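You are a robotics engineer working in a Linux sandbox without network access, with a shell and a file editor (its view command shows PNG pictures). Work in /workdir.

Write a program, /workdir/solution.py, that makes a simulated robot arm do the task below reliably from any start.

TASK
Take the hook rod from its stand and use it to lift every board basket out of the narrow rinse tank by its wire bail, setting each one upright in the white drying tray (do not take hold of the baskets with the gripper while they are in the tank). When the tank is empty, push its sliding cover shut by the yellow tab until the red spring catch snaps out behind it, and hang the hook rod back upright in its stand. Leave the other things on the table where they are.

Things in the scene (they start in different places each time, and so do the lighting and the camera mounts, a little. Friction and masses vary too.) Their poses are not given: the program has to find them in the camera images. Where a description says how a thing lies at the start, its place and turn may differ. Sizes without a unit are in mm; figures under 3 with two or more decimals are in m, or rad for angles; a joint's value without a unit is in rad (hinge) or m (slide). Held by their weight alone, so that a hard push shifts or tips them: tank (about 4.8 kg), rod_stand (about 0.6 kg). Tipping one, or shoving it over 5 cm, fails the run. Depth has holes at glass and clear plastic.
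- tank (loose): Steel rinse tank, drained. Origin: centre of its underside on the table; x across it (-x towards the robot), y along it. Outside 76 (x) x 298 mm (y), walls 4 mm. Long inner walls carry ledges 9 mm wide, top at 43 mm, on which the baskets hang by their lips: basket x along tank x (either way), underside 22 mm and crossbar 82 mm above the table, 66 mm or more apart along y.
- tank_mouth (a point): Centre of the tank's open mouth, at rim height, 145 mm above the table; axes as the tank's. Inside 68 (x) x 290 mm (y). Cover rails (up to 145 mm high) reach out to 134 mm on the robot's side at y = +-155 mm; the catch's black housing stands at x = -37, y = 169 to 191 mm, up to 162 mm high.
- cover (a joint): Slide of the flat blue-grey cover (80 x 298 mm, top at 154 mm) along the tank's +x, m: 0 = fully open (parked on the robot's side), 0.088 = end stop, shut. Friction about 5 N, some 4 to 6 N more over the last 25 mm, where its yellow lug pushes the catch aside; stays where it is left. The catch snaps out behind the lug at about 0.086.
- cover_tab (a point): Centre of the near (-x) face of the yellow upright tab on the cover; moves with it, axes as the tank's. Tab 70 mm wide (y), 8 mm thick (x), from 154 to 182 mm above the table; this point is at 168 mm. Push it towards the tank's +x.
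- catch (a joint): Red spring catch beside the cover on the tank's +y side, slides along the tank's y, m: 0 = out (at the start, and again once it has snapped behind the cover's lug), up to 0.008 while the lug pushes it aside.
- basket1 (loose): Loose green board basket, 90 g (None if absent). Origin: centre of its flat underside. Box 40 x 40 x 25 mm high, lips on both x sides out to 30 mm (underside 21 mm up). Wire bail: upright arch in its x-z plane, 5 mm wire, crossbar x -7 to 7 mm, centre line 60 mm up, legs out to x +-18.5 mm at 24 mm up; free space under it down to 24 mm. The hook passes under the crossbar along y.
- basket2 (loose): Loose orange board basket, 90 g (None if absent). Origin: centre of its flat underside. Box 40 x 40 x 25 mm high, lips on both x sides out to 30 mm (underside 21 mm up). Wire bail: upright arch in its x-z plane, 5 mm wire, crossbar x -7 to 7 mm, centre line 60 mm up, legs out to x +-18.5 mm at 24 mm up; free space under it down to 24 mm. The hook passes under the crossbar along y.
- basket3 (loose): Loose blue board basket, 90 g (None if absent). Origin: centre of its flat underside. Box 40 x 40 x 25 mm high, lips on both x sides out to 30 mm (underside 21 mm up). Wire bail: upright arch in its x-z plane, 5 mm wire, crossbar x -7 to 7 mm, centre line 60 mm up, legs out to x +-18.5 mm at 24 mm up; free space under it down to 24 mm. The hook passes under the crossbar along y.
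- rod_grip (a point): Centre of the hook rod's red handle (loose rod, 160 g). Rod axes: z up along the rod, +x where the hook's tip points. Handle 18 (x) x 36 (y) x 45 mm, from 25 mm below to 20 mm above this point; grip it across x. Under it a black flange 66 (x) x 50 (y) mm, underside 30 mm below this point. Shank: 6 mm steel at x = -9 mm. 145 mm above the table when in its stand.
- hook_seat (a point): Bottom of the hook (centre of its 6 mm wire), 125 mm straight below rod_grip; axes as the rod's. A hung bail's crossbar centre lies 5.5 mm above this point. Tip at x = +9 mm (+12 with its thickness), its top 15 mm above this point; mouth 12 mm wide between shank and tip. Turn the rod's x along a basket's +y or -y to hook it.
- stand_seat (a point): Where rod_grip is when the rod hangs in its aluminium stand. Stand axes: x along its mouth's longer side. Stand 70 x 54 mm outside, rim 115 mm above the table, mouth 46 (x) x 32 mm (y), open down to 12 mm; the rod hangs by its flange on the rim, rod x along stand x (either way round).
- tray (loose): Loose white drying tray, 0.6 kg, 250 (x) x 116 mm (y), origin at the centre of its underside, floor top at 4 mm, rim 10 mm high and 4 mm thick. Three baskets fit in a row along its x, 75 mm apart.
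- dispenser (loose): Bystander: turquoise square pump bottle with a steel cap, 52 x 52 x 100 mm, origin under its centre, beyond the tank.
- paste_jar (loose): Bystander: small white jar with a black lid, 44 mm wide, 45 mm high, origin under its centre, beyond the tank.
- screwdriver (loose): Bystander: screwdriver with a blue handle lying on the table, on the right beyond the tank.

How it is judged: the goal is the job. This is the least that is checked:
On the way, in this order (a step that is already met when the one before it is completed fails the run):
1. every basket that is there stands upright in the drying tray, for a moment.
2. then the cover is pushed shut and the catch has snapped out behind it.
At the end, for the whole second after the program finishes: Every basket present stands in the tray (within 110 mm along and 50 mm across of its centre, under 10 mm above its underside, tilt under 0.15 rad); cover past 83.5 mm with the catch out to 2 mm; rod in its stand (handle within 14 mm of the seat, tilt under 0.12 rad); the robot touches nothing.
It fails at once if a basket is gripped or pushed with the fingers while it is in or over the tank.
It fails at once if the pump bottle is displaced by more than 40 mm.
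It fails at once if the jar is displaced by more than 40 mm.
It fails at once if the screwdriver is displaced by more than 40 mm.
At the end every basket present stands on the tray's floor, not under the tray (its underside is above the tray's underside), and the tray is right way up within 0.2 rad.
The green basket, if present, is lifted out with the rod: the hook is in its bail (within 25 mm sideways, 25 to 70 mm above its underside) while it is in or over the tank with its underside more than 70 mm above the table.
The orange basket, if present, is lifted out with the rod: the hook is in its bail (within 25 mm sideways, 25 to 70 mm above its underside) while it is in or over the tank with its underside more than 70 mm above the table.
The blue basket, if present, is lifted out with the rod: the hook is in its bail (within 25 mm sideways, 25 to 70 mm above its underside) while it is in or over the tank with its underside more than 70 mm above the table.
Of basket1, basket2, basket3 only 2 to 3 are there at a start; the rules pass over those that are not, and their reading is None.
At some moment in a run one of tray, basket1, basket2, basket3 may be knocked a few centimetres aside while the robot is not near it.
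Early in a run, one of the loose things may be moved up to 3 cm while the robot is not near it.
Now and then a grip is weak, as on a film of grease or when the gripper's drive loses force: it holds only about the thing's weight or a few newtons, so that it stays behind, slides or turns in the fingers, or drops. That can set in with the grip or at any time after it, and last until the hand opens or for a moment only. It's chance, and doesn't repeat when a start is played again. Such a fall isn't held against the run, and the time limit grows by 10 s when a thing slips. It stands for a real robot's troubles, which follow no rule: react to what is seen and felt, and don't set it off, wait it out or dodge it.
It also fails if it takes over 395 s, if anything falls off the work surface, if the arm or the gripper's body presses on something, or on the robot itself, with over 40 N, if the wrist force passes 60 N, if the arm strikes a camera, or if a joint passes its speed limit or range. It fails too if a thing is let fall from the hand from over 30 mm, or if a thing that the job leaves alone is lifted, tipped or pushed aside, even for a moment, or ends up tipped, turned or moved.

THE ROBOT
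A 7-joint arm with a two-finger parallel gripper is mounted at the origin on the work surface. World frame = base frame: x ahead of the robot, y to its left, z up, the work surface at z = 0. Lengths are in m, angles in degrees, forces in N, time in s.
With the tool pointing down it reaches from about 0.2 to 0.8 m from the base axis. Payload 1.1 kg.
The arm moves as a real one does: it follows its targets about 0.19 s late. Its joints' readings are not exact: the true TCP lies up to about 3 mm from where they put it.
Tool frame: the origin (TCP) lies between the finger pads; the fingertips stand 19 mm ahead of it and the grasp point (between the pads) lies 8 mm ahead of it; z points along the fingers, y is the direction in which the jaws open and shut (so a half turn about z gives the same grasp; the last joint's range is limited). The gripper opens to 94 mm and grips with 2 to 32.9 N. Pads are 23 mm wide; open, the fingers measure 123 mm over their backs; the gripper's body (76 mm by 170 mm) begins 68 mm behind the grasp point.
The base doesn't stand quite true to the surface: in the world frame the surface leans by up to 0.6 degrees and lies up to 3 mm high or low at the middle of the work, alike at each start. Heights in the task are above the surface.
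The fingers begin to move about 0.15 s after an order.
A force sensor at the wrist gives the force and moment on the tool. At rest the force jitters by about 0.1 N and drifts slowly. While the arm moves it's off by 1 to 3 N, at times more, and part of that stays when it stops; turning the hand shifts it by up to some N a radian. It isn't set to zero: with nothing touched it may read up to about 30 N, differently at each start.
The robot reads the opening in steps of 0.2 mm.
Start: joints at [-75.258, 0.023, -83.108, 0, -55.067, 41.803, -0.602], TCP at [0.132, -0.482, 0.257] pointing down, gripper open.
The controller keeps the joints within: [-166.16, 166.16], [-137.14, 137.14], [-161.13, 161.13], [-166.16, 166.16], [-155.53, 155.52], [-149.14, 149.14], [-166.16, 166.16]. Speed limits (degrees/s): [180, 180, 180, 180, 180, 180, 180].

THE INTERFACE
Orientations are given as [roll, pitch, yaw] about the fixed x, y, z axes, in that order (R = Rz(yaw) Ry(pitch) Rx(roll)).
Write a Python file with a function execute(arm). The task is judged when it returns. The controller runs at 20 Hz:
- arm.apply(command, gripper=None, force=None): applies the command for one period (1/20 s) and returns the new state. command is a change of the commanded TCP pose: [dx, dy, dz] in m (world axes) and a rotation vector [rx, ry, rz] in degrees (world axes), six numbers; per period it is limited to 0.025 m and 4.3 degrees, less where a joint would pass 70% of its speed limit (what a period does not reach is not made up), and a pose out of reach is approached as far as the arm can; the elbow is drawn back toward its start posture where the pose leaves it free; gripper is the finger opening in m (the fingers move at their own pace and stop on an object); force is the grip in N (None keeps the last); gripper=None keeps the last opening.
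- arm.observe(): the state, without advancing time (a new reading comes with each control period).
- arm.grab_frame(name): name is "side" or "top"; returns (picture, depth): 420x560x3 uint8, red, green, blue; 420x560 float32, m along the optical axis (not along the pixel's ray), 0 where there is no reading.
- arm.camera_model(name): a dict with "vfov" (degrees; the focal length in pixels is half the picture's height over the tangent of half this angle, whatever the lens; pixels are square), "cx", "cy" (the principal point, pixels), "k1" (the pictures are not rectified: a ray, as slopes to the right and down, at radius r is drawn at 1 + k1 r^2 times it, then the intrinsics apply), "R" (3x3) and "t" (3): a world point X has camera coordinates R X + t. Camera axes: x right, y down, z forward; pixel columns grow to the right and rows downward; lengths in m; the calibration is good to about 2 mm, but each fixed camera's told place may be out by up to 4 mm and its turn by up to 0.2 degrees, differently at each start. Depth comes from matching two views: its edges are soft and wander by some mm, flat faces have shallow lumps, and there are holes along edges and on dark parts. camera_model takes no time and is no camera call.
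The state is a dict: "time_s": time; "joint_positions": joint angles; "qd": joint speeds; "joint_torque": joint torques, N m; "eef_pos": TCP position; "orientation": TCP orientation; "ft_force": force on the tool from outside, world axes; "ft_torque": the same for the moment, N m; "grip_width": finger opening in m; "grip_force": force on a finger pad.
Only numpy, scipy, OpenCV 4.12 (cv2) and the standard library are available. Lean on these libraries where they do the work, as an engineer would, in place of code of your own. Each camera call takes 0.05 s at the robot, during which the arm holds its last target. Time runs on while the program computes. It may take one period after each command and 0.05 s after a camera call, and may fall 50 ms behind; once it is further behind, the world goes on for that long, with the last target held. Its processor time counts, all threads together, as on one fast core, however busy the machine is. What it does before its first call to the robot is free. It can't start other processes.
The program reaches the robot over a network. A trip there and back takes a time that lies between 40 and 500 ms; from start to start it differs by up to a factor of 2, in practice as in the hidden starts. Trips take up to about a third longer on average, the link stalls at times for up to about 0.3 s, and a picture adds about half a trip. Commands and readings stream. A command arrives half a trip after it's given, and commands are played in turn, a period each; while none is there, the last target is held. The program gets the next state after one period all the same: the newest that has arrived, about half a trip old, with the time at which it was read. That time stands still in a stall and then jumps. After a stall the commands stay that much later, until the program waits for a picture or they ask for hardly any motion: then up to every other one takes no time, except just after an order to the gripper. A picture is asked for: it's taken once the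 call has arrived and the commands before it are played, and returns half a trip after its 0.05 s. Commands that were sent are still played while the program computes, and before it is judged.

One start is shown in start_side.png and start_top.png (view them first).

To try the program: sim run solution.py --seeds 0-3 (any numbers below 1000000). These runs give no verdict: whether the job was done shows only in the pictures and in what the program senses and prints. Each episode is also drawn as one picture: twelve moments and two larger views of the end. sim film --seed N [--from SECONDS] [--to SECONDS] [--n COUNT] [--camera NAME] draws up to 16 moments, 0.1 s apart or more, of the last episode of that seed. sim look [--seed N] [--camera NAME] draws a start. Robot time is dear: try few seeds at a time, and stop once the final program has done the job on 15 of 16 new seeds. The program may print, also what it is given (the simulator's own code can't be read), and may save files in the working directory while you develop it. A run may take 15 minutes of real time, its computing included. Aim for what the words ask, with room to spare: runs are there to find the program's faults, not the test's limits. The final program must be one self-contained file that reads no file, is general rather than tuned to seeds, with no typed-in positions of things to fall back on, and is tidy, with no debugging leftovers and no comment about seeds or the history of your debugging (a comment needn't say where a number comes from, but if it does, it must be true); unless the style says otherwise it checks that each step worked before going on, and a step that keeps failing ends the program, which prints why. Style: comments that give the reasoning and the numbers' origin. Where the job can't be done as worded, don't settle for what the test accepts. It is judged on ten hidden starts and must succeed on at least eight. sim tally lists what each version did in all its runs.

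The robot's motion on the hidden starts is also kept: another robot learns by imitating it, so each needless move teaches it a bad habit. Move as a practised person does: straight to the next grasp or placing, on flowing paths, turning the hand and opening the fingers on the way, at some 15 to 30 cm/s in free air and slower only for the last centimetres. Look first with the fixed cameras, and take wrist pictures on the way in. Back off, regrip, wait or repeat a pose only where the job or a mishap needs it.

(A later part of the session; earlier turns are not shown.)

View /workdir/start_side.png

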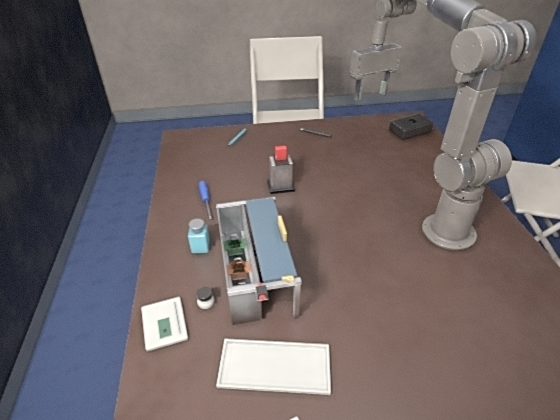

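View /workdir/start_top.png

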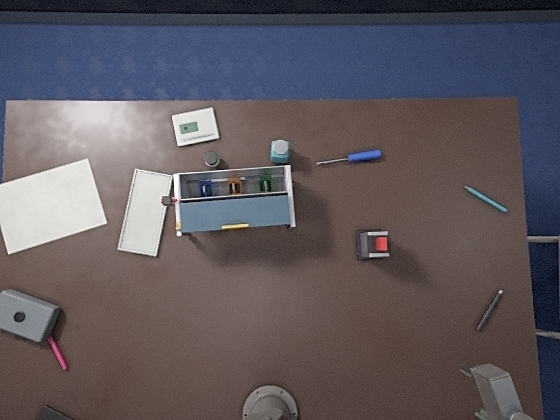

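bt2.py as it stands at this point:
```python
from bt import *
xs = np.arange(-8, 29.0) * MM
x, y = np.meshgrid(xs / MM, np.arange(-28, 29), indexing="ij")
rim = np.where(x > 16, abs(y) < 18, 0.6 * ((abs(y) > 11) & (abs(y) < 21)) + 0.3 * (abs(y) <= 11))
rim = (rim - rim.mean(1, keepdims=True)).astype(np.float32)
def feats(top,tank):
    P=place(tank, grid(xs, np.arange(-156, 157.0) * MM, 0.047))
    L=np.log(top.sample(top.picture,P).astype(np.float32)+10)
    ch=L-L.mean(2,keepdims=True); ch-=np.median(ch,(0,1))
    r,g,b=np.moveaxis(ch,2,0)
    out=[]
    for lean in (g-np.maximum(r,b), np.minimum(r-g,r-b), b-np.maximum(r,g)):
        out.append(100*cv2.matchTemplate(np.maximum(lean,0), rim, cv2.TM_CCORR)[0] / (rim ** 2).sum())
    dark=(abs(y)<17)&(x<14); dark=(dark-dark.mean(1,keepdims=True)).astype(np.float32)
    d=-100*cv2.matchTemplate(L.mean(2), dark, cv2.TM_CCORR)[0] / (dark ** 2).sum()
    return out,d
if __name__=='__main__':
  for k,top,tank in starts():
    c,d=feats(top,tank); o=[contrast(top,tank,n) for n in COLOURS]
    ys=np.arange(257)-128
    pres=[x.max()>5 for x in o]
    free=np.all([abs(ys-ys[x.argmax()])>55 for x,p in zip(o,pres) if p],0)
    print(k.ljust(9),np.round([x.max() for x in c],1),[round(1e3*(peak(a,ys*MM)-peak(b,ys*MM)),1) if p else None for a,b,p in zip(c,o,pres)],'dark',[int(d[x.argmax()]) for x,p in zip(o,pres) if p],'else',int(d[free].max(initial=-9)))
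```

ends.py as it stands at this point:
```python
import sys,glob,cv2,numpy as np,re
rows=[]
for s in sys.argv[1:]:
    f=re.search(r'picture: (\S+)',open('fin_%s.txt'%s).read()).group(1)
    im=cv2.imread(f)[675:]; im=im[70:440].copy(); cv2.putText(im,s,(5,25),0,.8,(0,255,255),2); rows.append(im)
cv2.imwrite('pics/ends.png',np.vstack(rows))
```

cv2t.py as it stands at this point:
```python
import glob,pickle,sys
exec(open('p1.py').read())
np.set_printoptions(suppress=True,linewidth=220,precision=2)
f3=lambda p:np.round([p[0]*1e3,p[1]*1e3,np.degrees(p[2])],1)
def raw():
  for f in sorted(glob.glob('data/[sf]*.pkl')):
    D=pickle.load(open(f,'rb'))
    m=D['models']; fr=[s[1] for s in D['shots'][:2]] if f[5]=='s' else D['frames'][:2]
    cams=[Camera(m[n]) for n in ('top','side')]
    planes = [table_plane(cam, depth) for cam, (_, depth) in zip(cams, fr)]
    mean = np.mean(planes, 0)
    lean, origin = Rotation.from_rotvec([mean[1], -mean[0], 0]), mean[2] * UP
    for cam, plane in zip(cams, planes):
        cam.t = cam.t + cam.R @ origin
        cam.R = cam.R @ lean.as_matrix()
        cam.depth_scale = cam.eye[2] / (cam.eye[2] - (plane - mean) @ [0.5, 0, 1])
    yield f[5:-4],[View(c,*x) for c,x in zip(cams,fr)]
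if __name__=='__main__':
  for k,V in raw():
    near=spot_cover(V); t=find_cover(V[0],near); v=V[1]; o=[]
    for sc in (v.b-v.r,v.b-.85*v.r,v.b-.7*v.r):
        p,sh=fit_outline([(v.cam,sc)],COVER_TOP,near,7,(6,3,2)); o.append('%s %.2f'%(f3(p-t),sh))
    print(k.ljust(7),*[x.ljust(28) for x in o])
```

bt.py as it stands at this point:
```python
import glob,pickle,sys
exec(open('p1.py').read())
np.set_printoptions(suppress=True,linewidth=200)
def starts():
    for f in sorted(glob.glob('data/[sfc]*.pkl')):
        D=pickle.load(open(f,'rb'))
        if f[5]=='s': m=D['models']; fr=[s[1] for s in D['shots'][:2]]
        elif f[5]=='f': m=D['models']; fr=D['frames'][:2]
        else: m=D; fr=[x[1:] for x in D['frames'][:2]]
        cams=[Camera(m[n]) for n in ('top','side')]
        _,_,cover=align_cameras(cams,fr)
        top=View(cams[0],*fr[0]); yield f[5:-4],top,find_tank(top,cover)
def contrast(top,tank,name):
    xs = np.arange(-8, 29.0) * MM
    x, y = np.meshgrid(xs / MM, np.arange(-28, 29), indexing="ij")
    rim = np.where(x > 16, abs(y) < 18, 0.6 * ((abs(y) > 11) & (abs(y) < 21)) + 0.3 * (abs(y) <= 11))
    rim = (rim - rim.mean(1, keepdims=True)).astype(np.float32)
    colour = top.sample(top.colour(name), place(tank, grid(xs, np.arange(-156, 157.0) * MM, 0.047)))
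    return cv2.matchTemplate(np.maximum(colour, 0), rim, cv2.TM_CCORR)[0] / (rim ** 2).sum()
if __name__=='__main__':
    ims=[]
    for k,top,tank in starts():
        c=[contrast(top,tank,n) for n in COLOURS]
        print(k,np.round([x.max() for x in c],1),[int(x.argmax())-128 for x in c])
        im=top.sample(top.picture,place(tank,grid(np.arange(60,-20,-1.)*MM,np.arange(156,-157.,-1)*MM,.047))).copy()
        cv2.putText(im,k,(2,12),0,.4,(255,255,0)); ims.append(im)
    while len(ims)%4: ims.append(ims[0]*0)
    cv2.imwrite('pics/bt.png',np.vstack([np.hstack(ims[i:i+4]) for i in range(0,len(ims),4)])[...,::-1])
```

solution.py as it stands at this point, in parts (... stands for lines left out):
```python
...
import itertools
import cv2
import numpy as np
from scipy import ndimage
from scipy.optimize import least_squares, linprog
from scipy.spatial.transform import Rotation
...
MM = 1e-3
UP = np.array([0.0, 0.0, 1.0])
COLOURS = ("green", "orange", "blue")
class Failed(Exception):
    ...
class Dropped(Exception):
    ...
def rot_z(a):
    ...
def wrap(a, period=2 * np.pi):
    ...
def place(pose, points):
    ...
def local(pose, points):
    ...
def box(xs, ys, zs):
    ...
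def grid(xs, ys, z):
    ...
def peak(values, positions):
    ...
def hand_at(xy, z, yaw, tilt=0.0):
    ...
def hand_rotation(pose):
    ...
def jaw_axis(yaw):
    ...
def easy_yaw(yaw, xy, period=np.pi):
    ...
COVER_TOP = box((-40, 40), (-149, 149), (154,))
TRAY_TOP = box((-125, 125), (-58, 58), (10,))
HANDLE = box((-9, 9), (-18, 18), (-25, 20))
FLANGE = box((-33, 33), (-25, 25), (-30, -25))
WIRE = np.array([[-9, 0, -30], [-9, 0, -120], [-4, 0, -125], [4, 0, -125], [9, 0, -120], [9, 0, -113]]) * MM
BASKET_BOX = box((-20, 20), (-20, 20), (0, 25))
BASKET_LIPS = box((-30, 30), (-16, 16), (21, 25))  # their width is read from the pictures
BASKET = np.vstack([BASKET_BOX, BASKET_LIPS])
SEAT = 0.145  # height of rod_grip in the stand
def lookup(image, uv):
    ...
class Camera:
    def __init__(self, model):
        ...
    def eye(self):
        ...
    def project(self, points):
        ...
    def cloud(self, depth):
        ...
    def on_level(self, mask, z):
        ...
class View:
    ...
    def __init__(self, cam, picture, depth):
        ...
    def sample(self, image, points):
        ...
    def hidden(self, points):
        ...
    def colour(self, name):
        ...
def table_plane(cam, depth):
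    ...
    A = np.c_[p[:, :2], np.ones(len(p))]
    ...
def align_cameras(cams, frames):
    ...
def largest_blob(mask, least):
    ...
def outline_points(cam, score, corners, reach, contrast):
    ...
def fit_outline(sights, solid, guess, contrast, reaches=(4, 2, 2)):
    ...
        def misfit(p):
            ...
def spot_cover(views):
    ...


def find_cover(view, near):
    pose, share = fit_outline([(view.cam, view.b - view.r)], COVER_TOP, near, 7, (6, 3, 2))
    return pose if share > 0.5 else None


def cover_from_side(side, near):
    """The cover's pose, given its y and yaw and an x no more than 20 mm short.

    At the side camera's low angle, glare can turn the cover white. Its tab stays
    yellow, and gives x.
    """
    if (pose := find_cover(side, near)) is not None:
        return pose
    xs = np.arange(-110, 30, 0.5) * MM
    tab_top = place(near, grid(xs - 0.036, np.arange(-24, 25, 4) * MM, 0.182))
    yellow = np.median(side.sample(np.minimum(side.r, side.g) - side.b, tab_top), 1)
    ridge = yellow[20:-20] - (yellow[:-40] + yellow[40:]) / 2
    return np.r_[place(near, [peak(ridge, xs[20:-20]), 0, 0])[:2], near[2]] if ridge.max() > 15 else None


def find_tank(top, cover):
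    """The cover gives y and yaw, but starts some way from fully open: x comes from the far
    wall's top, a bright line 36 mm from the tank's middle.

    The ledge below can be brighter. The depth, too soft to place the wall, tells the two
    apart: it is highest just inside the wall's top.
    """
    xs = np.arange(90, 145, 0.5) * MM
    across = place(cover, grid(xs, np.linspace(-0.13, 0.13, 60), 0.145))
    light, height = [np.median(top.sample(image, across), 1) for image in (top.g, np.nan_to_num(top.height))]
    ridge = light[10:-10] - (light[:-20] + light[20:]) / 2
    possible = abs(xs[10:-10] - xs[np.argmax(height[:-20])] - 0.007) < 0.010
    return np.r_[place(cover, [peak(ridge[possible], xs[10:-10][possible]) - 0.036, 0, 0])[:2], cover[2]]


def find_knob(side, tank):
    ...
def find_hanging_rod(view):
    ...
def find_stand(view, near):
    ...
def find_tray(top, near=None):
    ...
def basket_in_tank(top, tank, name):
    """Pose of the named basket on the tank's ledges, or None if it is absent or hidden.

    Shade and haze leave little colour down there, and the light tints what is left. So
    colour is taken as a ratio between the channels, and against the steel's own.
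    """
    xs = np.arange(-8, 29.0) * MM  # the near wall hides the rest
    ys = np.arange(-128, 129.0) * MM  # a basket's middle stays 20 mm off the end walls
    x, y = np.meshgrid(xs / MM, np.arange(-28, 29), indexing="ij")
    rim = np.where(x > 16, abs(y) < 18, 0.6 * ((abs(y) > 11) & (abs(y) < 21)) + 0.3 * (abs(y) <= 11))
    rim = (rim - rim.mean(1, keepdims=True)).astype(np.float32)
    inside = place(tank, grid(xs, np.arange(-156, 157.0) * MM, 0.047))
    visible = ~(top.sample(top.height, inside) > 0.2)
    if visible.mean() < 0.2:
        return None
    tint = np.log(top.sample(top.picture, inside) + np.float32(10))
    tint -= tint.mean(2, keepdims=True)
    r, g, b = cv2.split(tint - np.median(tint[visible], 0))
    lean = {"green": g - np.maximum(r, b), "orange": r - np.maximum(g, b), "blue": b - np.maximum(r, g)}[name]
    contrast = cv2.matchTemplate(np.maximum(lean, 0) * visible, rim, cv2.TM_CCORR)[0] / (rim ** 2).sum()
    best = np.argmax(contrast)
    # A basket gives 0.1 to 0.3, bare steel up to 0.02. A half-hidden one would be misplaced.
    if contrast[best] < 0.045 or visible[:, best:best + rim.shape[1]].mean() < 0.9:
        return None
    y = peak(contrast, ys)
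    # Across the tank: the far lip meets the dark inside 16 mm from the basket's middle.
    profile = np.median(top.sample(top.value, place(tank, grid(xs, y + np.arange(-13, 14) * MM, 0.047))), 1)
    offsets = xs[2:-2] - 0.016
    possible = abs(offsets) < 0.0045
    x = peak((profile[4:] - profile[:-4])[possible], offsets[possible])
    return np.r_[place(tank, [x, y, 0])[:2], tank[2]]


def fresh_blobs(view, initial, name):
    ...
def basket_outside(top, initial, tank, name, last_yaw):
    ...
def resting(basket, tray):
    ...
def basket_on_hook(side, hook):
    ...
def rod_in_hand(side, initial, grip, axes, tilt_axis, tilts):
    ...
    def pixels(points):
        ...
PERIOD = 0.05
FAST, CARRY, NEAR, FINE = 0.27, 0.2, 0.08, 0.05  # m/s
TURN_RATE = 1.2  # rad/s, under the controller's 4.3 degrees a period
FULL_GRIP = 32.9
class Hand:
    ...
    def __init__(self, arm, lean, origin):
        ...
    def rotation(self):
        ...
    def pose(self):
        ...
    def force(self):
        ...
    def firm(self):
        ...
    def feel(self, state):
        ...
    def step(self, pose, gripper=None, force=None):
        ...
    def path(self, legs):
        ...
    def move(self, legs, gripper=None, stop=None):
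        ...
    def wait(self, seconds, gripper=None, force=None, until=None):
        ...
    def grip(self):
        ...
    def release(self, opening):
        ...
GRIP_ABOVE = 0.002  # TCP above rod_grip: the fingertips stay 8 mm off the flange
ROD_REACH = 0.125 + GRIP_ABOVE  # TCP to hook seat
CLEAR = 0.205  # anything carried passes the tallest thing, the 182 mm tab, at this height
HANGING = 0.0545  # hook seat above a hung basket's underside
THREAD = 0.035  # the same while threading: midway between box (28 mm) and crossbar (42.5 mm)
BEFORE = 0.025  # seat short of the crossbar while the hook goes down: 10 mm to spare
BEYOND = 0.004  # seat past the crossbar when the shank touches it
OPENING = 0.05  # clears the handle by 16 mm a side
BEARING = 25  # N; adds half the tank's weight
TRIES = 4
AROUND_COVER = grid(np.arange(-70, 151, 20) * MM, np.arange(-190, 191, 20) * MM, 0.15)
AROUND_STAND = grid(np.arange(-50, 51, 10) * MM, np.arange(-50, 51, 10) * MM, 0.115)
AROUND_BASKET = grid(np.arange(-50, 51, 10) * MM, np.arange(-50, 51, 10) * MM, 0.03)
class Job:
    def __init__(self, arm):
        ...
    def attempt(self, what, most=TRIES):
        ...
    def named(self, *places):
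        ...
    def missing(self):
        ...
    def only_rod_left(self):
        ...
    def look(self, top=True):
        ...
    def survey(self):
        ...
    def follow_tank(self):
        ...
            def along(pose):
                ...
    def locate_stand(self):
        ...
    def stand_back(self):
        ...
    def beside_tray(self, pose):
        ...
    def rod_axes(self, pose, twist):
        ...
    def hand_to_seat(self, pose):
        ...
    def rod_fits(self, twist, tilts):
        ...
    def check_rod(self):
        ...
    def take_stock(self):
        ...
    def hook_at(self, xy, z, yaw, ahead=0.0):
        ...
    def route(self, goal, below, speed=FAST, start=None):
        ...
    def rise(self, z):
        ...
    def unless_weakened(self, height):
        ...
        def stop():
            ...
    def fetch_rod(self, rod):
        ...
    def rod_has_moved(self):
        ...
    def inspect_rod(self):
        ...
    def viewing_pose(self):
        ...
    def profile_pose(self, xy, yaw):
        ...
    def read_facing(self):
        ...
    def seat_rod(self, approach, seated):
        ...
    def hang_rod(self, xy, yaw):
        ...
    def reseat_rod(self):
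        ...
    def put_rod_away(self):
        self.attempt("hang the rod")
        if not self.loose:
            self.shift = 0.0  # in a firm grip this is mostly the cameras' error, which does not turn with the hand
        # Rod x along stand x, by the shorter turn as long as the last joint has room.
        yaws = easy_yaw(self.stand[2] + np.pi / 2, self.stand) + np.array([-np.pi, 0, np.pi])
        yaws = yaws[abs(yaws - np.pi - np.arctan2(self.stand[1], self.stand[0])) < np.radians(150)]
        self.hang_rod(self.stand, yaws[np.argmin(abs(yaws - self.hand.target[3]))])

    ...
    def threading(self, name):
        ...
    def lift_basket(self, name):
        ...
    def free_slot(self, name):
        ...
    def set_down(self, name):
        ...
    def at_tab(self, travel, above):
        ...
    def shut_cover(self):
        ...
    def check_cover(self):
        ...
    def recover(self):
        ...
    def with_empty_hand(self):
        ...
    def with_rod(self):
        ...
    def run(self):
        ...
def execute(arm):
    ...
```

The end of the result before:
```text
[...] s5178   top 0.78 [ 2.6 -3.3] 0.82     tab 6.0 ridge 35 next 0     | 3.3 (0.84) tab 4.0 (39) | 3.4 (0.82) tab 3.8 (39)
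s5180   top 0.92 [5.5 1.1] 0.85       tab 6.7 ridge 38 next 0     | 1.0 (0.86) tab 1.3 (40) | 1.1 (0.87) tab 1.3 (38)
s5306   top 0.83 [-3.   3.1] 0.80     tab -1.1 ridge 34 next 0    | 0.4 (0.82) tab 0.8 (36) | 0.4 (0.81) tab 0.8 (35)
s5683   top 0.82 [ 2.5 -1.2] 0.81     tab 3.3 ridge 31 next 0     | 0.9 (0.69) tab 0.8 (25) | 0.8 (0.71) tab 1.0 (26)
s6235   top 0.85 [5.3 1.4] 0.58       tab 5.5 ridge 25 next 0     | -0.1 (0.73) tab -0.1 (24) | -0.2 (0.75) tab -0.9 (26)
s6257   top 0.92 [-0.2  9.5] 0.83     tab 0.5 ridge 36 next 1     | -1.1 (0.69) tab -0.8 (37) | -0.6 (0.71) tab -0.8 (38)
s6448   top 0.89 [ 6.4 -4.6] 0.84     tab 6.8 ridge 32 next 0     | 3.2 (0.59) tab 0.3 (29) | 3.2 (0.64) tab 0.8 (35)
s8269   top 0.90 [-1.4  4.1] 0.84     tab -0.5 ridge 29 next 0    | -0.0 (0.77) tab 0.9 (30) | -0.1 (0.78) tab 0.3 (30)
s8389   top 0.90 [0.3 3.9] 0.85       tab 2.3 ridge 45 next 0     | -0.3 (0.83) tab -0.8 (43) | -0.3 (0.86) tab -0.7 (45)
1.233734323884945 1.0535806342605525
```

```bash
cd /workdir; python3 - <<'E'
s=open('p1.py').read()
a=s.index('def cover_from_side'); b=s.index('def find_tank')
s=s[:a]+'''def cover_from_side(side, near):
    """The cover's pose, anywhere along its slide from 100 mm short of near to 40 mm past it.

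    At the side camera's low angle, glare can turn the cover white, and the tank's rim
    can pass for its outline. Its tab stays yellow: that gives x to about 2 mm, and the
    outline is used only where it agrees.
    """
    xs = np.arange(-110, 50, 0.5) * MM
    tab_top = place(near, grid(xs - 0.036, np.arange(-24, 25, 4) * MM, 0.182))
    yellow = np.median(side.sample(np.minimum(side.r, side.g) - side.b, tab_top), 1)
    ridge = yellow[20:-20] - (yellow[:-40] + yellow[40:]) / 2
    if ridge.max() < 6:  # the tab gives 10 to 45, the rest of the tank up to 2
        return None
    by_tab = np.r_[place(near, [peak(ridge, xs[20:-20]), 0, 0])[:2], near[2]]
    pose = find_cover(side, by_tab)
    return pose if pose is not None and abs(local(by_tab, pose)[0]) < 0.004 else by_tab


'''+s[b:]
open('p1.py','w').write(s)
E
cat p1.py p2.py > solution.py
cat > all1.py <<'E'
import glob,pickle,numpy as np,cv2
import solution as M, v36
from solution import *
np.set_printoptions(suppress=True,linewidth=220)
f3=lambda p:None if p is None else np.round([p[0]*1e3,p[1]*1e3,np.degrees(p[2])],1)
ims=[]
for f in sorted(glob.glob('data/[sf]*.pkl')):
    D=pickle.load(open(f,'rb')); m=D['models']; fr=[s[1] for s in D['shots'][:2]] if f[5]=='s' else D['frames'][:2]
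    cams=[Camera(m[n]) for n in ('top','side')]; cover=align_cameras(cams,fr)[2]
    try: old=v36.align_cameras([v36.Camera(m[n]) for n in ('top','side')],fr)[2]; d=f3(cover-old)
    except v36.Failed: d=None
    T,S=[View(c,*x) for c,x in zip(cams,fr)]; tank=find_tank(T,cover)
    B={n:basket_in_tank(T,tank,n) for n in COLOURS}; rods=[find_hanging_rod(v) for v in (T,S)]; tray=find_tray(T); knob=find_knob(S,tank)
    if f[5]=='f' or d is None or abs(d[:2]).max()>.5:
        print(f[5:-4].ljust(7),'moved',d,'open %.1f'%(local(tank,cover)[0]*1e3),[None if p is None else (local(tank,p)*1e3).round().tolist() for p in B.values()],'rod',f3(rods[0]),None if rods[1] is None or rods[0] is None else f3(rods[1]-rods[0]),'tray',tray is not None,'knob',None if knob is None else (knob*1e3).round())
    if f[5]=='f':
        im=T.sample(T.picture,place(tank,grid(np.arange(60,-20,-1.)*MM,np.arange(156,-157.,-1)*MM,.047))).copy()
        for p in B.values():
            if p is not None: x,y=local(tank,p)*1e3; cv2.drawMarker(im,(int(156-y),int(60-x-30)),(255,255,0),markerSize=8)
        ims.append(cv2.putText(im,f[5:-4],(2,12),0,.4,(255,255,0)))
while len(ims)%4: ims.append(ims[0]*0)
cv2.imwrite('pics/bt.png',np.vstack([np.hstack(ims[i:i+4]) for i in range(0,len(ims),4)])[...,::-1])
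E
python3 all1.py; python3 bt2.py | grep '^f' | sed 's/np.float64//g'
```

View /workdir/pics/bt.png

```text
f12072  moved [0. 0. 0.] open -79.1 [[-4.0, -77.0], [-4.0, 6.0], [2.0, 81.0]] rod [ 504.2 -457.7   87.2] [ 0.3 -9.2 -4. ] tray True knob [-39. 195.]
f1586   moved [-0.  0.  0.] open -82.7 [[2.0, 2.0], [-1.0, 80.0], None] rod [396.8 440.7 110.8] [ 0.5 -5.3  3.8] tray True knob [-36. 193.]
f16957  moved None open -79.4 [[2.0, 88.0], [-3.0, -96.0], [-1.0, -7.0]] rod [390.5 440.3 -72.8] [ -1.8   2.2 191.7] tray True knob [-37. 197.]
f18103  moved [-0. -0. -0.] open -86.8 [[0.0, 89.0], [1.0, 12.0], None] rod [ 373.2 -423.    60.3] [-3.1 -4.7 20.1] tray True knob [-37. 196.]
f23482  moved [-0. -0.  0.] open -87.9 [[1.0, -11.0], [-3.0, -91.0], [-1.0, 88.0]] rod [ 549.  -418.7   51.1] [-1.1  0.1 26.7] tray True knob [-36. 197.]
f25582  moved [ 0.3  3.  -0.6] open -80.4 [[-0.0, 87.0], None, [-3.0, -82.0]] rod [ 549.  -209.9  114.8] None tray True knob [-41. 191.]
f2796   moved [-0. -0. -0.] open -86.5 [None, [-3.0, -87.0], [0.0, -7.0]] rod [399.8 304.2 -71.8] [  0.7  -0.8 188.6] tray True knob [-39. 195.]
f4101   moved None open -81.1 [None, [-2.0, -77.0], [-0.0, 13.0]] rod [603.9 328.5 102.6] [ -0.8  -5.9 -11. ] tray True knob [-36. 191.]
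f464    moved [-0. -0.  0.] open -85.8 [[0.0, -4.0], [-1.0, -97.0], [1.0, 89.0]] rod [461.5 244.7 106.5] None tray True knob [-36. 194.]
f4896   moved [-0.  0.  0.] open -80.6 [None, [-0.0, -79.0], [2.0, 7.0]] rod [ 338.8 -394.1   83.7] [ 0.9 -0.8 -6.5] tray True knob [-37. 195.]
f5240   moved [-0.1  0.   0. ] open -76.6 [[2.0, 86.0], [-1.0, -100.0], [0.0, -8.0]] rod [ 529.2 -422.5   88.2] [-2.6 -3.7 -9.2] tray True knob [-36. 195.]
f9341   moved [0. 0. 0.] open -80.6 [[-1.0, 78.0], [-2.0, -93.0], [-4.0, -11.0]] rod [559.3 422.5  83.1] [-1.7 -0.7  0.7] tray True knob [-37. 198.]
f12072    [ 7.1 11.2  6.4] [(0.1), None, (0.3)] dark [-2, 7] else 10
f1586     [25.6 24.3  0.3] [(-0.3), (-1.2), None] dark [58, 34] else 2
f16957    [28.3 27.3 24.9] [(1.2), (-0.5), (0.5)] dark [53, 39, 56] else -9
f18103    [20.1 24.4  0.3] [(2.2), (1.5), None] dark [37, 41] else 30
f23482    [19.6 24.4 23.4] [(0.1), (0.3), (0.4)] dark [29, 31, 54] else -9
f25582    [16.9  0.3 24. ] [(0.7), None, (-0.2)] dark [39, 30] else 0
f2796     [ 0.2 19.6 18. ] [None, (0.2), (-0.2)] dark [27, 31] else 15
f4101     [ 0.4 31.3 28.5] [None, (1.1), (0.3)] dark [53, 56] else -1
f464      [24.5 29.6 28.4] [(0.7), (-0.6), (0.5)] dark [55, 46, 46] else -9
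f4896     [ 0.4 23.5 22.7] [None, (0.2), (0.0)] dark [31, 37] else 8
f5240     [22.6 13.6 16.6] [(1.4), (0.3), (0.7)] dark [36, 9, 18] else -9
f9341     [14.4 20.1 21.3] [(0.2), (-0.6), (0.2)] dark [19, 25, 14] else -9
```

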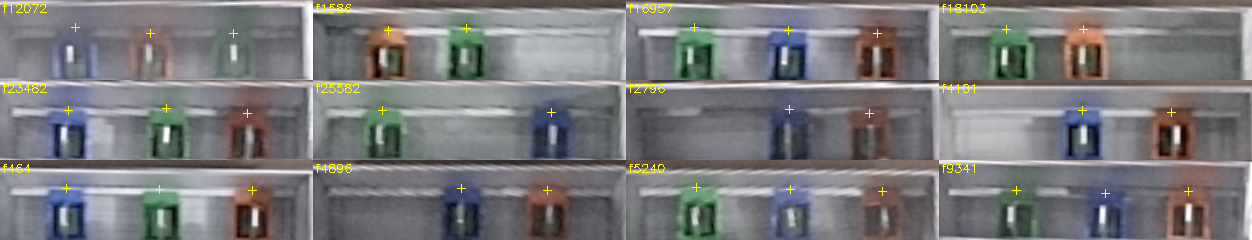

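```bash
cd /workdir; sed -i 's/# A basket gives 0.1 to 0.3, bare steel/# A basket gives 0.06 to 0.3, bare steel/; s/contrast\[best\] < 0.045/contrast[best] < 0.035/' p1.py; cat p1.py p2.py > solution.py; cat p1.py p2.py dev.py > e.py; cp fin_902.txt old_902.txt; for s in 902 2131 2074 2018; do sim run e.py --seeds $s > fin_$s.txt 2>&1 & done; wait; for s in 902 2131 2074 2018; do cut -c1-200 fin_$s.txt | grep -v "drawn\|1 run\|printed"; done; python3 ends.py 902 2131 2074 2018
```

View /workdir/pics/ends.png

```text
seed 902: ran (68.07 s, 1.72 s of it while the program computed)
  peaks (forces smoothed over 0.04 s; joint_speed as a share of its limit): {'wrist_N': 32.88, 'joint_speed': 0.46}
      1.2 s: take the rod
    !! firm 8.36
        read_facing 3.141592653589793 True
        check_rod [0. 0. 0.] False False
        survey [633.8  94.6   1.7] [ 516.1 -255.7   -8.1] {'green': ('tank', [635.2, 182.7, 1.7]), 'orange': ('tank', [633.7, -0.9, 1.7]), 'blue': ('tank', [632.9, 87.9, 1.7])}
     11.9 s: hook the green basket
        check_rod [0. 2. 0.] False False
        survey [633.8  94.6   1.7] [ 516.  -255.3   -7.9] {'green': ('hook', [635.2, 182.7, 1.7]), 'orange': ('tank', [633.7, -0.8, 1.7]), 'blue': ('tank', [632.1, 88.0, 1.7])}
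     19.8 s: set the green basket down
        check_rod [0.  0.4 0. ] False False
        survey [633.8  94.6   1.7] [ 516.  -255.3   -7.9] {'green': ('unseen', [595.3, -266.3, 172.1]), 'orange': ('tank', [633.8, -0.8, 1.7]), 'blue': ('tank', [632.6, 87.6, 1.7])}
     24.6 s: hook the orange basket
        check_rod [0. 2. 0.] False False
        survey [633.8  94.6   1.7] [ 516.1 -255.6   -8.1] {'green': ('tray', [596.9, -268.0, 175.4]), 'orange': ('hook', [633.8, -0.8, 1.7]), 'blue': ('tank', [632.9, 87.9, 1.7])}
     32.0 s: set the orange basket down
        check_rod [0.  1.8 0. ] False False
        survey [633.8  94.6   1.7] [ 517.  -256.    -7.8] {'green': ('unseen', [596.9, -268.0, 175.4]), 'orange': ('unseen', [436.9, -244.3, 171.9]), 'blue': ('tank', [633.7, 88.5, 1.7])}
     36.9 s: hook the blue basket
        check_rod [0. 2. 0.] False False
        survey [633.8  94.6   1.7] [ 516.3 -255.2   -8. ] {'green': ('unseen', [596.9, -268.0, 175.4]), 'orange': ('unseen', [436.9, -244.3, 171.9]), 'blue': ('hook', [633.7, 88.5, 1.7])}
     45.0 s: set the blue basket down
        check_rod [0.  1.6 0. ] False False
        survey [633.8  94.6   1.7] [ 516.1 -255.7   -8. ] {'green': ('tray', [597.0, -268.1, 176.1]), 'orange': ('tray', [441.5, -247.3, 169.1]), 'blue': ('tray', [516.2, -256.3, 170.9])}
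     50.6 s: shut the cover
        check_rod [0.  2.2 0. ] False False
        survey [633.8  94.6   1.7] [ 516.1 -255.7   -8.1] {'green': ('tray', [596.9, -267.8, 174.9]), 'orange': ('tray', [441.5, -247.3, 169.0]), 'blue': ('tray', [516.3, -256.3, 171.8])}
        check_cover [1.1 0. ] [632.8  94.6   1.7] True
     60.3 s: hang the rod
        survey [632.8  94.6   1.7] [ 516.1 -255.7   -8. ] {'green': ('tray', [597.1, -268.0, 174.8]), 'orange': ('tray', [441.5, -247.4, 167.8]), 'blue': ('tray', [516.1, -255.9, 170.0])}
        in stand [4.5 1.8]
        in stand [3.1 7.7]
    Done: baskets in the tray, cover latched, rod in its stand.
    saved 16957
seed 2131: ran (71.81 s, 1.77 s of it while the program computed)
  peaks (forces smoothed over 0.04 s; joint_speed as a share of its limit): {'wrist_N': 34.96, 'joint_speed': 0.41}
      1.3 s: take the rod
    !! firm 8.56
        read_facing 3.141592653589793 True
        check_rod [0. 0. 0.] False False
        survey [644.5 -21.    0.3] [ 466.9 -403.7   -3.6] {'orange': ('tank', [643.9, -98.2, 0.3]), 'blue': ('tank', [644.4, -6.7, 0.3])}
     12.2 s: hook the blue basket
        check_rod [0.  0.5 0. ] False False
        survey [644.5 -21.    0.3] [ 466.9 -403.3   -3.3] {'orange': ('tank', [643.8, -98.1, 0.3]), 'blue': ('hook', [644.4, -6.7, 0.3])}
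     20.5 s: set the blue basket down
        check_rod [0. 2. 0.] False False
        survey [644.5 -21.    0.3] [ 466.9 -403.3   -3.3] {'orange': ('tank', [643.6, -98.3, 0.3]), 'blue': ('unseen', [511.8, -405.9, 176.7])}
     25.5 s: hook the orange basket
        check_rod [0.  0.3 0. ] False False
        survey [644.5 -21.    0.3] [ 461.3 -365.9   -3.4] {'orange': ('hook', [643.6, -98.3, 0.3]), 'blue': ('table', [514.1, -407.8, 179.7])}
     33.3 s: set the orange basket down
        check_rod [0. 2. 0.] False False
        survey [644.5 -21.    0.3] [ 461.4 -365.7   -3.7] {'orange': ('unseen', [416.3, -363.2, 176.6]), 'blue': ('unseen', [514.1, -407.8, 179.7])}
        check_rod [0. 0. 0.] False False
        survey [644.5 -21.    0.3] [ 461.3 -365.9   -3.5] {'orange': ('tray', [417.1, -362.0, 173.9]), 'blue': ('table', [514.2, -407.9, 178.7])}
        stand_back
     41.5 s: hook the blue basket
        check_rod [0.  0.4 0. ] False False
        survey [644.5 -21.    0.3] [ 461.2 -366.    -3.5] {'orange': ('tray', [417.2, -362.1, 174.2]), 'blue': ('hook', [514.2, -407.9, 178.7])}
     48.1 s: set the blue basket down
        check_rod [0.  1.4 0. ] False False
        survey [644.5 -21.    0.3] [ 461.2 -366.1   -3.6] {'orange': ('tray', [417.2, -362.1, 174.5]), 'blue': ('tray', [507.7, -362.9, -1.3])}
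     54.0 s: shut the cover
        check_rod [0. 1. 0.] False False
        survey [644.5 -21.    0.3] [ 461.2 -366.1   -3.5] {'orange': ('tray', [417.1, -362.1, 174.6]), 'blue': ('tray', [507.7, -362.8, -1.5])}
        check_cover [ 0.5 -0. ] [644.3 -21.    0.3] True
     63.8 s: hang the rod
        survey [644.3 -21.    0.3] [ 461.2 -366.1   -3.6] {'orange': ('tray', [417.2, -362.1, 174.7]), 'blue': ('tray', [507.8, -362.9, 178.7])}
        in stand [3.8 8.2]
        in stand [1.6 2.5]
    Done: baskets in the tray, cover latched, rod in its stand.
    saved 4101
seed 2074: stopped at 79.61 s: the force at the wrist passed 60 N (79.61 s, 1.68 s of it while the program computed)
  peaks (forces smoothed over 0.04 s; joint_speed as a share of its limit): {'wrist_N': 60.58, 'joint_speed': 0.53}
      1.3 s: take the rod
    !! firm 6.22
        read_facing 3.141592653589793 True
        check_rod [0. 0. 0.] False False
        survey [666.3  58.2  -1.2] [656.5 295.2   3.2] {'green': ('tank', [660.9, -19.2, -1.2]), 'orange': ('tank', [670.4, 63.8, -1.2]), 'blue': ('tank', [670.3, 139.1, -1.2])}
     10.4 s: hook the green basket
        check_rod [0. 0. 0.] False False
        survey [666.3  58.2  -1.2] [657.6 296.    1.6] {'green': ('hook', [660.9, -19.2, -1.2]), 'orange': ('tank', [663.3, 63.9, -1.2]), 'blue': ('tank', [670.4, 138.9, -1.2])}
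     18.1 s: set the green basket down
        check_rod [ 0.  -0.1  0. ] False False
        survey [666.3  58.2  -1.2] [656.7 295.2   3.2] {'green': ('tray', [733.7, 292.0, 1.3]), 'orange': ('tank', [663.5, 64.3, -1.2]), 'blue': ('tank', [671.4, 139.1, -1.2])}
     23.0 s: hook the blue basket
        check_rod [0. 0. 0.] False False
        survey [666.3  58.2  -1.2] [656.5 294.1   2.9] {'green': ('tray', [733.8, 291.9, 0.7]), 'orange': ('tank', [663.5, 63.9, -1.2]), 'blue': ('hook', [671.4, 139.1, -1.2])}
     29.7 s: set the blue basket down
        check_rod [0. 0. 0.] False False
        survey [666.3  58.2  -1.2] [656.3 294.    2.7] {'green': ('tray', [733.8, 291.7, 1.8]), 'orange': ('tank', [664.3, 63.8, -1.2]), 'blue': ('tray', [573.7, 285.1, -4.9])}
     34.7 s: hook the orange basket
        check_rod [0. 0. 0.] False False
        survey [666.3  58.2  -1.2] [656.6 294.8   2.8] {'green': ('unseen', [733.8, 291.7, 1.8]), 'orange': ('hook', [664.3, 63.8, -1.2]), 'blue': ('tray', [573.8, 285.3, -6.8])}
     42.1 s: set the orange basket down
        check_rod [ 0.  -0.3  0. ] False False
        survey [666.3  58.2  -1.2] [656.3 295.2   3.2] {'green': ('tray', [733.1, 291.7, 2.7]), 'orange': ('tray', [651.3, 290.0, 3.5]), 'blue': ('tray', [574.0, 285.2, -4.6])}
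     48.1 s: shut the cover
        check_rod [ 0.  -0.6  0. ] False False
        survey [666.3  58.2  -1.2] [656.5 294.7   3.7] {'green': ('tray', [733.2, 291.8, 1.8]), 'orange': ('tray', [651.4, 289.8, 4.3]), 'blue': ('tray', [574.3, 285.4, -6.0])}
        check_cover [-1.4  0. ] [666.6  58.2  -1.2] True
     57.8 s: hang the rod
        survey [666.6  58.2  -1.2] [656.5 294.7   3.7] {'green': ('tray', [733.6, 291.6, 1.3]), 'orange': ('tray', [651.3, 290.0, 5.0]), 'blue': ('tray', [574.3, 285.4, 174.1])}
        in stand [ -3.4 -14.1]
        in stand [ -1.5 -18. ]
        survey [666.6  58.2  -1.2] [656.4 294.8   3.6] {'green': ('tray', [733.3, 291.4, 1.9]), 'orange': ('tray', [651.5, 289.9, 4.9]), 'blue': ('tray', [574.2, 285.4, -6.8])}
        stand_back
        in stand [ -3.  -14.4]
     68.7 s: take the rod
    !! firm 72.53
        check_rod [0.  9.8 0. ] False False
        survey [666.6  58.2  -1.2] [656.4 294.7   3.6] {'green': ('tray', [733.1, 291.6, 0.9]), 'orange': ('tray', [651.3, 289.9, 4.2]), 'blue': ('tray', [574.3, 285.4, -5.9])}
     76.9 s: hang the rod
seed 2018: ran (51.82 s, 1.07 s of it while the program computed)
  peaks (forces smoothed over 0.04 s; joint_speed as a share of its limit): {'wrist_N': 32.96, 'joint_speed': 0.51}
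      1.0 s: take the rod
    !! firm 5.37
        read_facing 3.141592653589793 True
        check_rod [0. 0. 0.] False False
        survey [601.2  42.3   8.5] [413.9 270.7   9.6] {'orange': ('tank', [612.0, -35.8, 8.5]), 'blue': ('tank', [601.7, 49.7, 8.5])}
      9.1 s: hook the orange basket
        check_rod [ 0. -1.  0.] False False
        survey [601.2  42.3   8.5] [381.1 248.2   9.4] {'orange': ('hook', [612.0, -35.8, 8.5]), 'blue': ('tank', [602.0, 49.7, 8.5])}
     16.8 s: set the orange basket down
        check_rod [ 0. -0.  0.] False False
        survey [601.2  42.3   8.5] [381.1 248.1   9.3] {'orange': ('unseen', [425.5, 255.6, 189.4]), 'blue': ('tank', [602.0, 49.8, 8.5])}
     21.7 s: hook the blue basket
        check_rod [ 0.  -1.1  0. ] False False
        survey [601.2  42.3   8.5] [381.3 248.3  10.3] {'orange': ('tray', [424.9, 260.9, 21.8]), 'blue': ('hook', [602.0, 49.8, 8.5])}
     29.4 s: set the blue basket down
        check_rod [ 0.  -0.4  0. ] False False
        survey [601.2  42.3   8.5] [381.2 249.4   9.8] {'orange': ('tray', [425.0, 260.7, 20.4]), 'blue': ('tray', [337.7, 244.1, 11.7])}
     34.9 s: shut the cover
        check_rod [0. 0. 0.] False False
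        survey [601.2  42.3   8.5] [381.2 248.6   9.6] {'orange': ('tray', [425.0, 260.9, 10.6]), 'blue': ('tray', [337.8, 244.0, 10.6])}
        check_cover [1.1 0. ] [602.6  42.5   8.5] True
     44.2 s: hang the rod
        survey [602.6  42.5   8.5] [381.2 248.5   9.6] {'orange': ('tray', [424.9, 260.5, 20.2]), 'blue': ('tray', [337.7, 244.1, 11.3])}
        in stand [-2. -1.]
    Done: baskets in the tray, cover latched, rod in its stand.
    saved 4896
```

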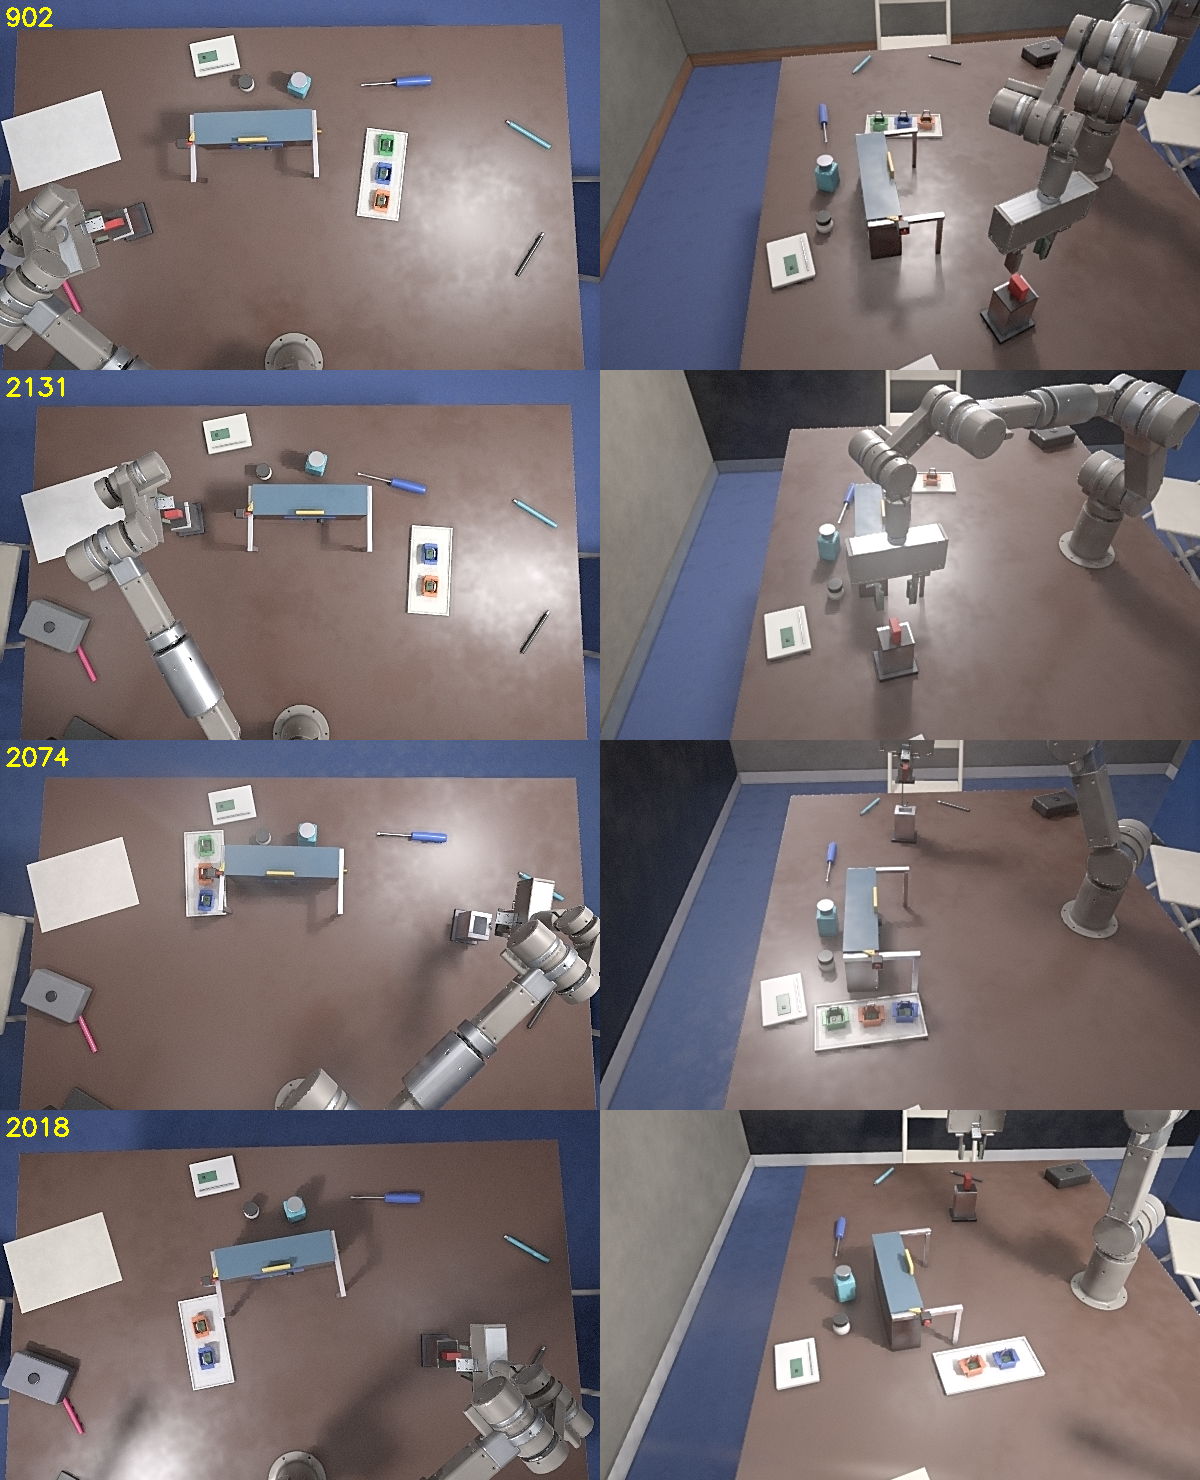

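```bash
cd /workdir; python3 - <<'E'
s=open('p2.py').read()
old='''        self.hang_rod(self.stand, yaws[np.argmin(abs(yaws - self.hand.target[3]))])
'''
new='''        # Taken from that lie, it goes back the same way round: that cancels the error a half turn would double.
        same_lie = abs(yaws - self.grasp[3]).min() < np.pi / 4
        self.hang_rod(self.stand, yaws[np.argmin(abs(yaws - (self.grasp if same_lie else self.hand.target)[3]))])
'''
assert old in s
open('p2.py','w').write(s.replace(old,new))
E
cat p1.py p2.py > solution.py; awk 'length>120' solution.py
cat p1.py p2.py dev.py > e.py; cat >> e.py <<'E'
_hr=Job.hang_rod
def _h(s,xy,yaw):
    print('    hang at',f3(s.stand),'yaw',round(np.degrees(yaw)),'grasp',s.grasp.round(4)); _hr(s,xy,yaw)
Job.hang_rod=_h
E
sim run e.py --seeds 2074 > fin_2074.txt; cut -c1-160 fin_2074.txt | grep -v "survey\|drawn"; python3 ends.py 2074
```

View /workdir/pics/ends.png

```text
seed 2074: ran (85.09 s, 1.98 s of it while the program computed)
  peaks (forces smoothed over 0.04 s; joint_speed as a share of its limit): {'wrist_N': 31.08, 'joint_speed': 0.53}
  printed:
      1.3 s: take the rod
    !! firm 6.28
        read_facing 3.141592653589793 True
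        check_rod [0. 0. 0.] False False
     10.4 s: hook the green basket
        check_rod [0. 0. 0.] False False
     18.1 s: set the green basket down
        check_rod [0. 0. 0.] False False
     23.0 s: hook the blue basket
        check_rod [0. 0. 0.] False False
     29.7 s: set the blue basket down
        check_rod [0. 0. 0.] False False
     34.7 s: hook the orange basket
        check_rod [0. 0. 0.] False False
     42.2 s: set the orange basket down
        check_rod [ 0.  -0.2  0. ] False False
     48.1 s: shut the cover
        check_rod [ 0.  -0.5  0. ] False False
        check_cover [-2.1 -0. ] [666.5  58.2  -1.2] True
     57.8 s: hang the rod
        hang at [ 504.1 -456.9  -10.2] yaw 260 grasp [ 0.5042 -0.4578  0.147   3.1172  0.    ]
        in stand [ -3.2 -14.3]
        stand_back
        in stand [ -2.8 -14.7]
     68.7 s: take the rod
    !! firm 72.52
        check_rod [0.  8.4 0. ] False False
     76.9 s: hang the rod
        hang at [ 504.1 -456.9  -10.2] yaw 80 grasp [ 0.4988 -0.471   0.147   1.4621  0.    ]
        in stand [-2.2 -0.9]
    Done: baskets in the tray, cover latched, rod in its stand.
    saved 12072
1 run
```

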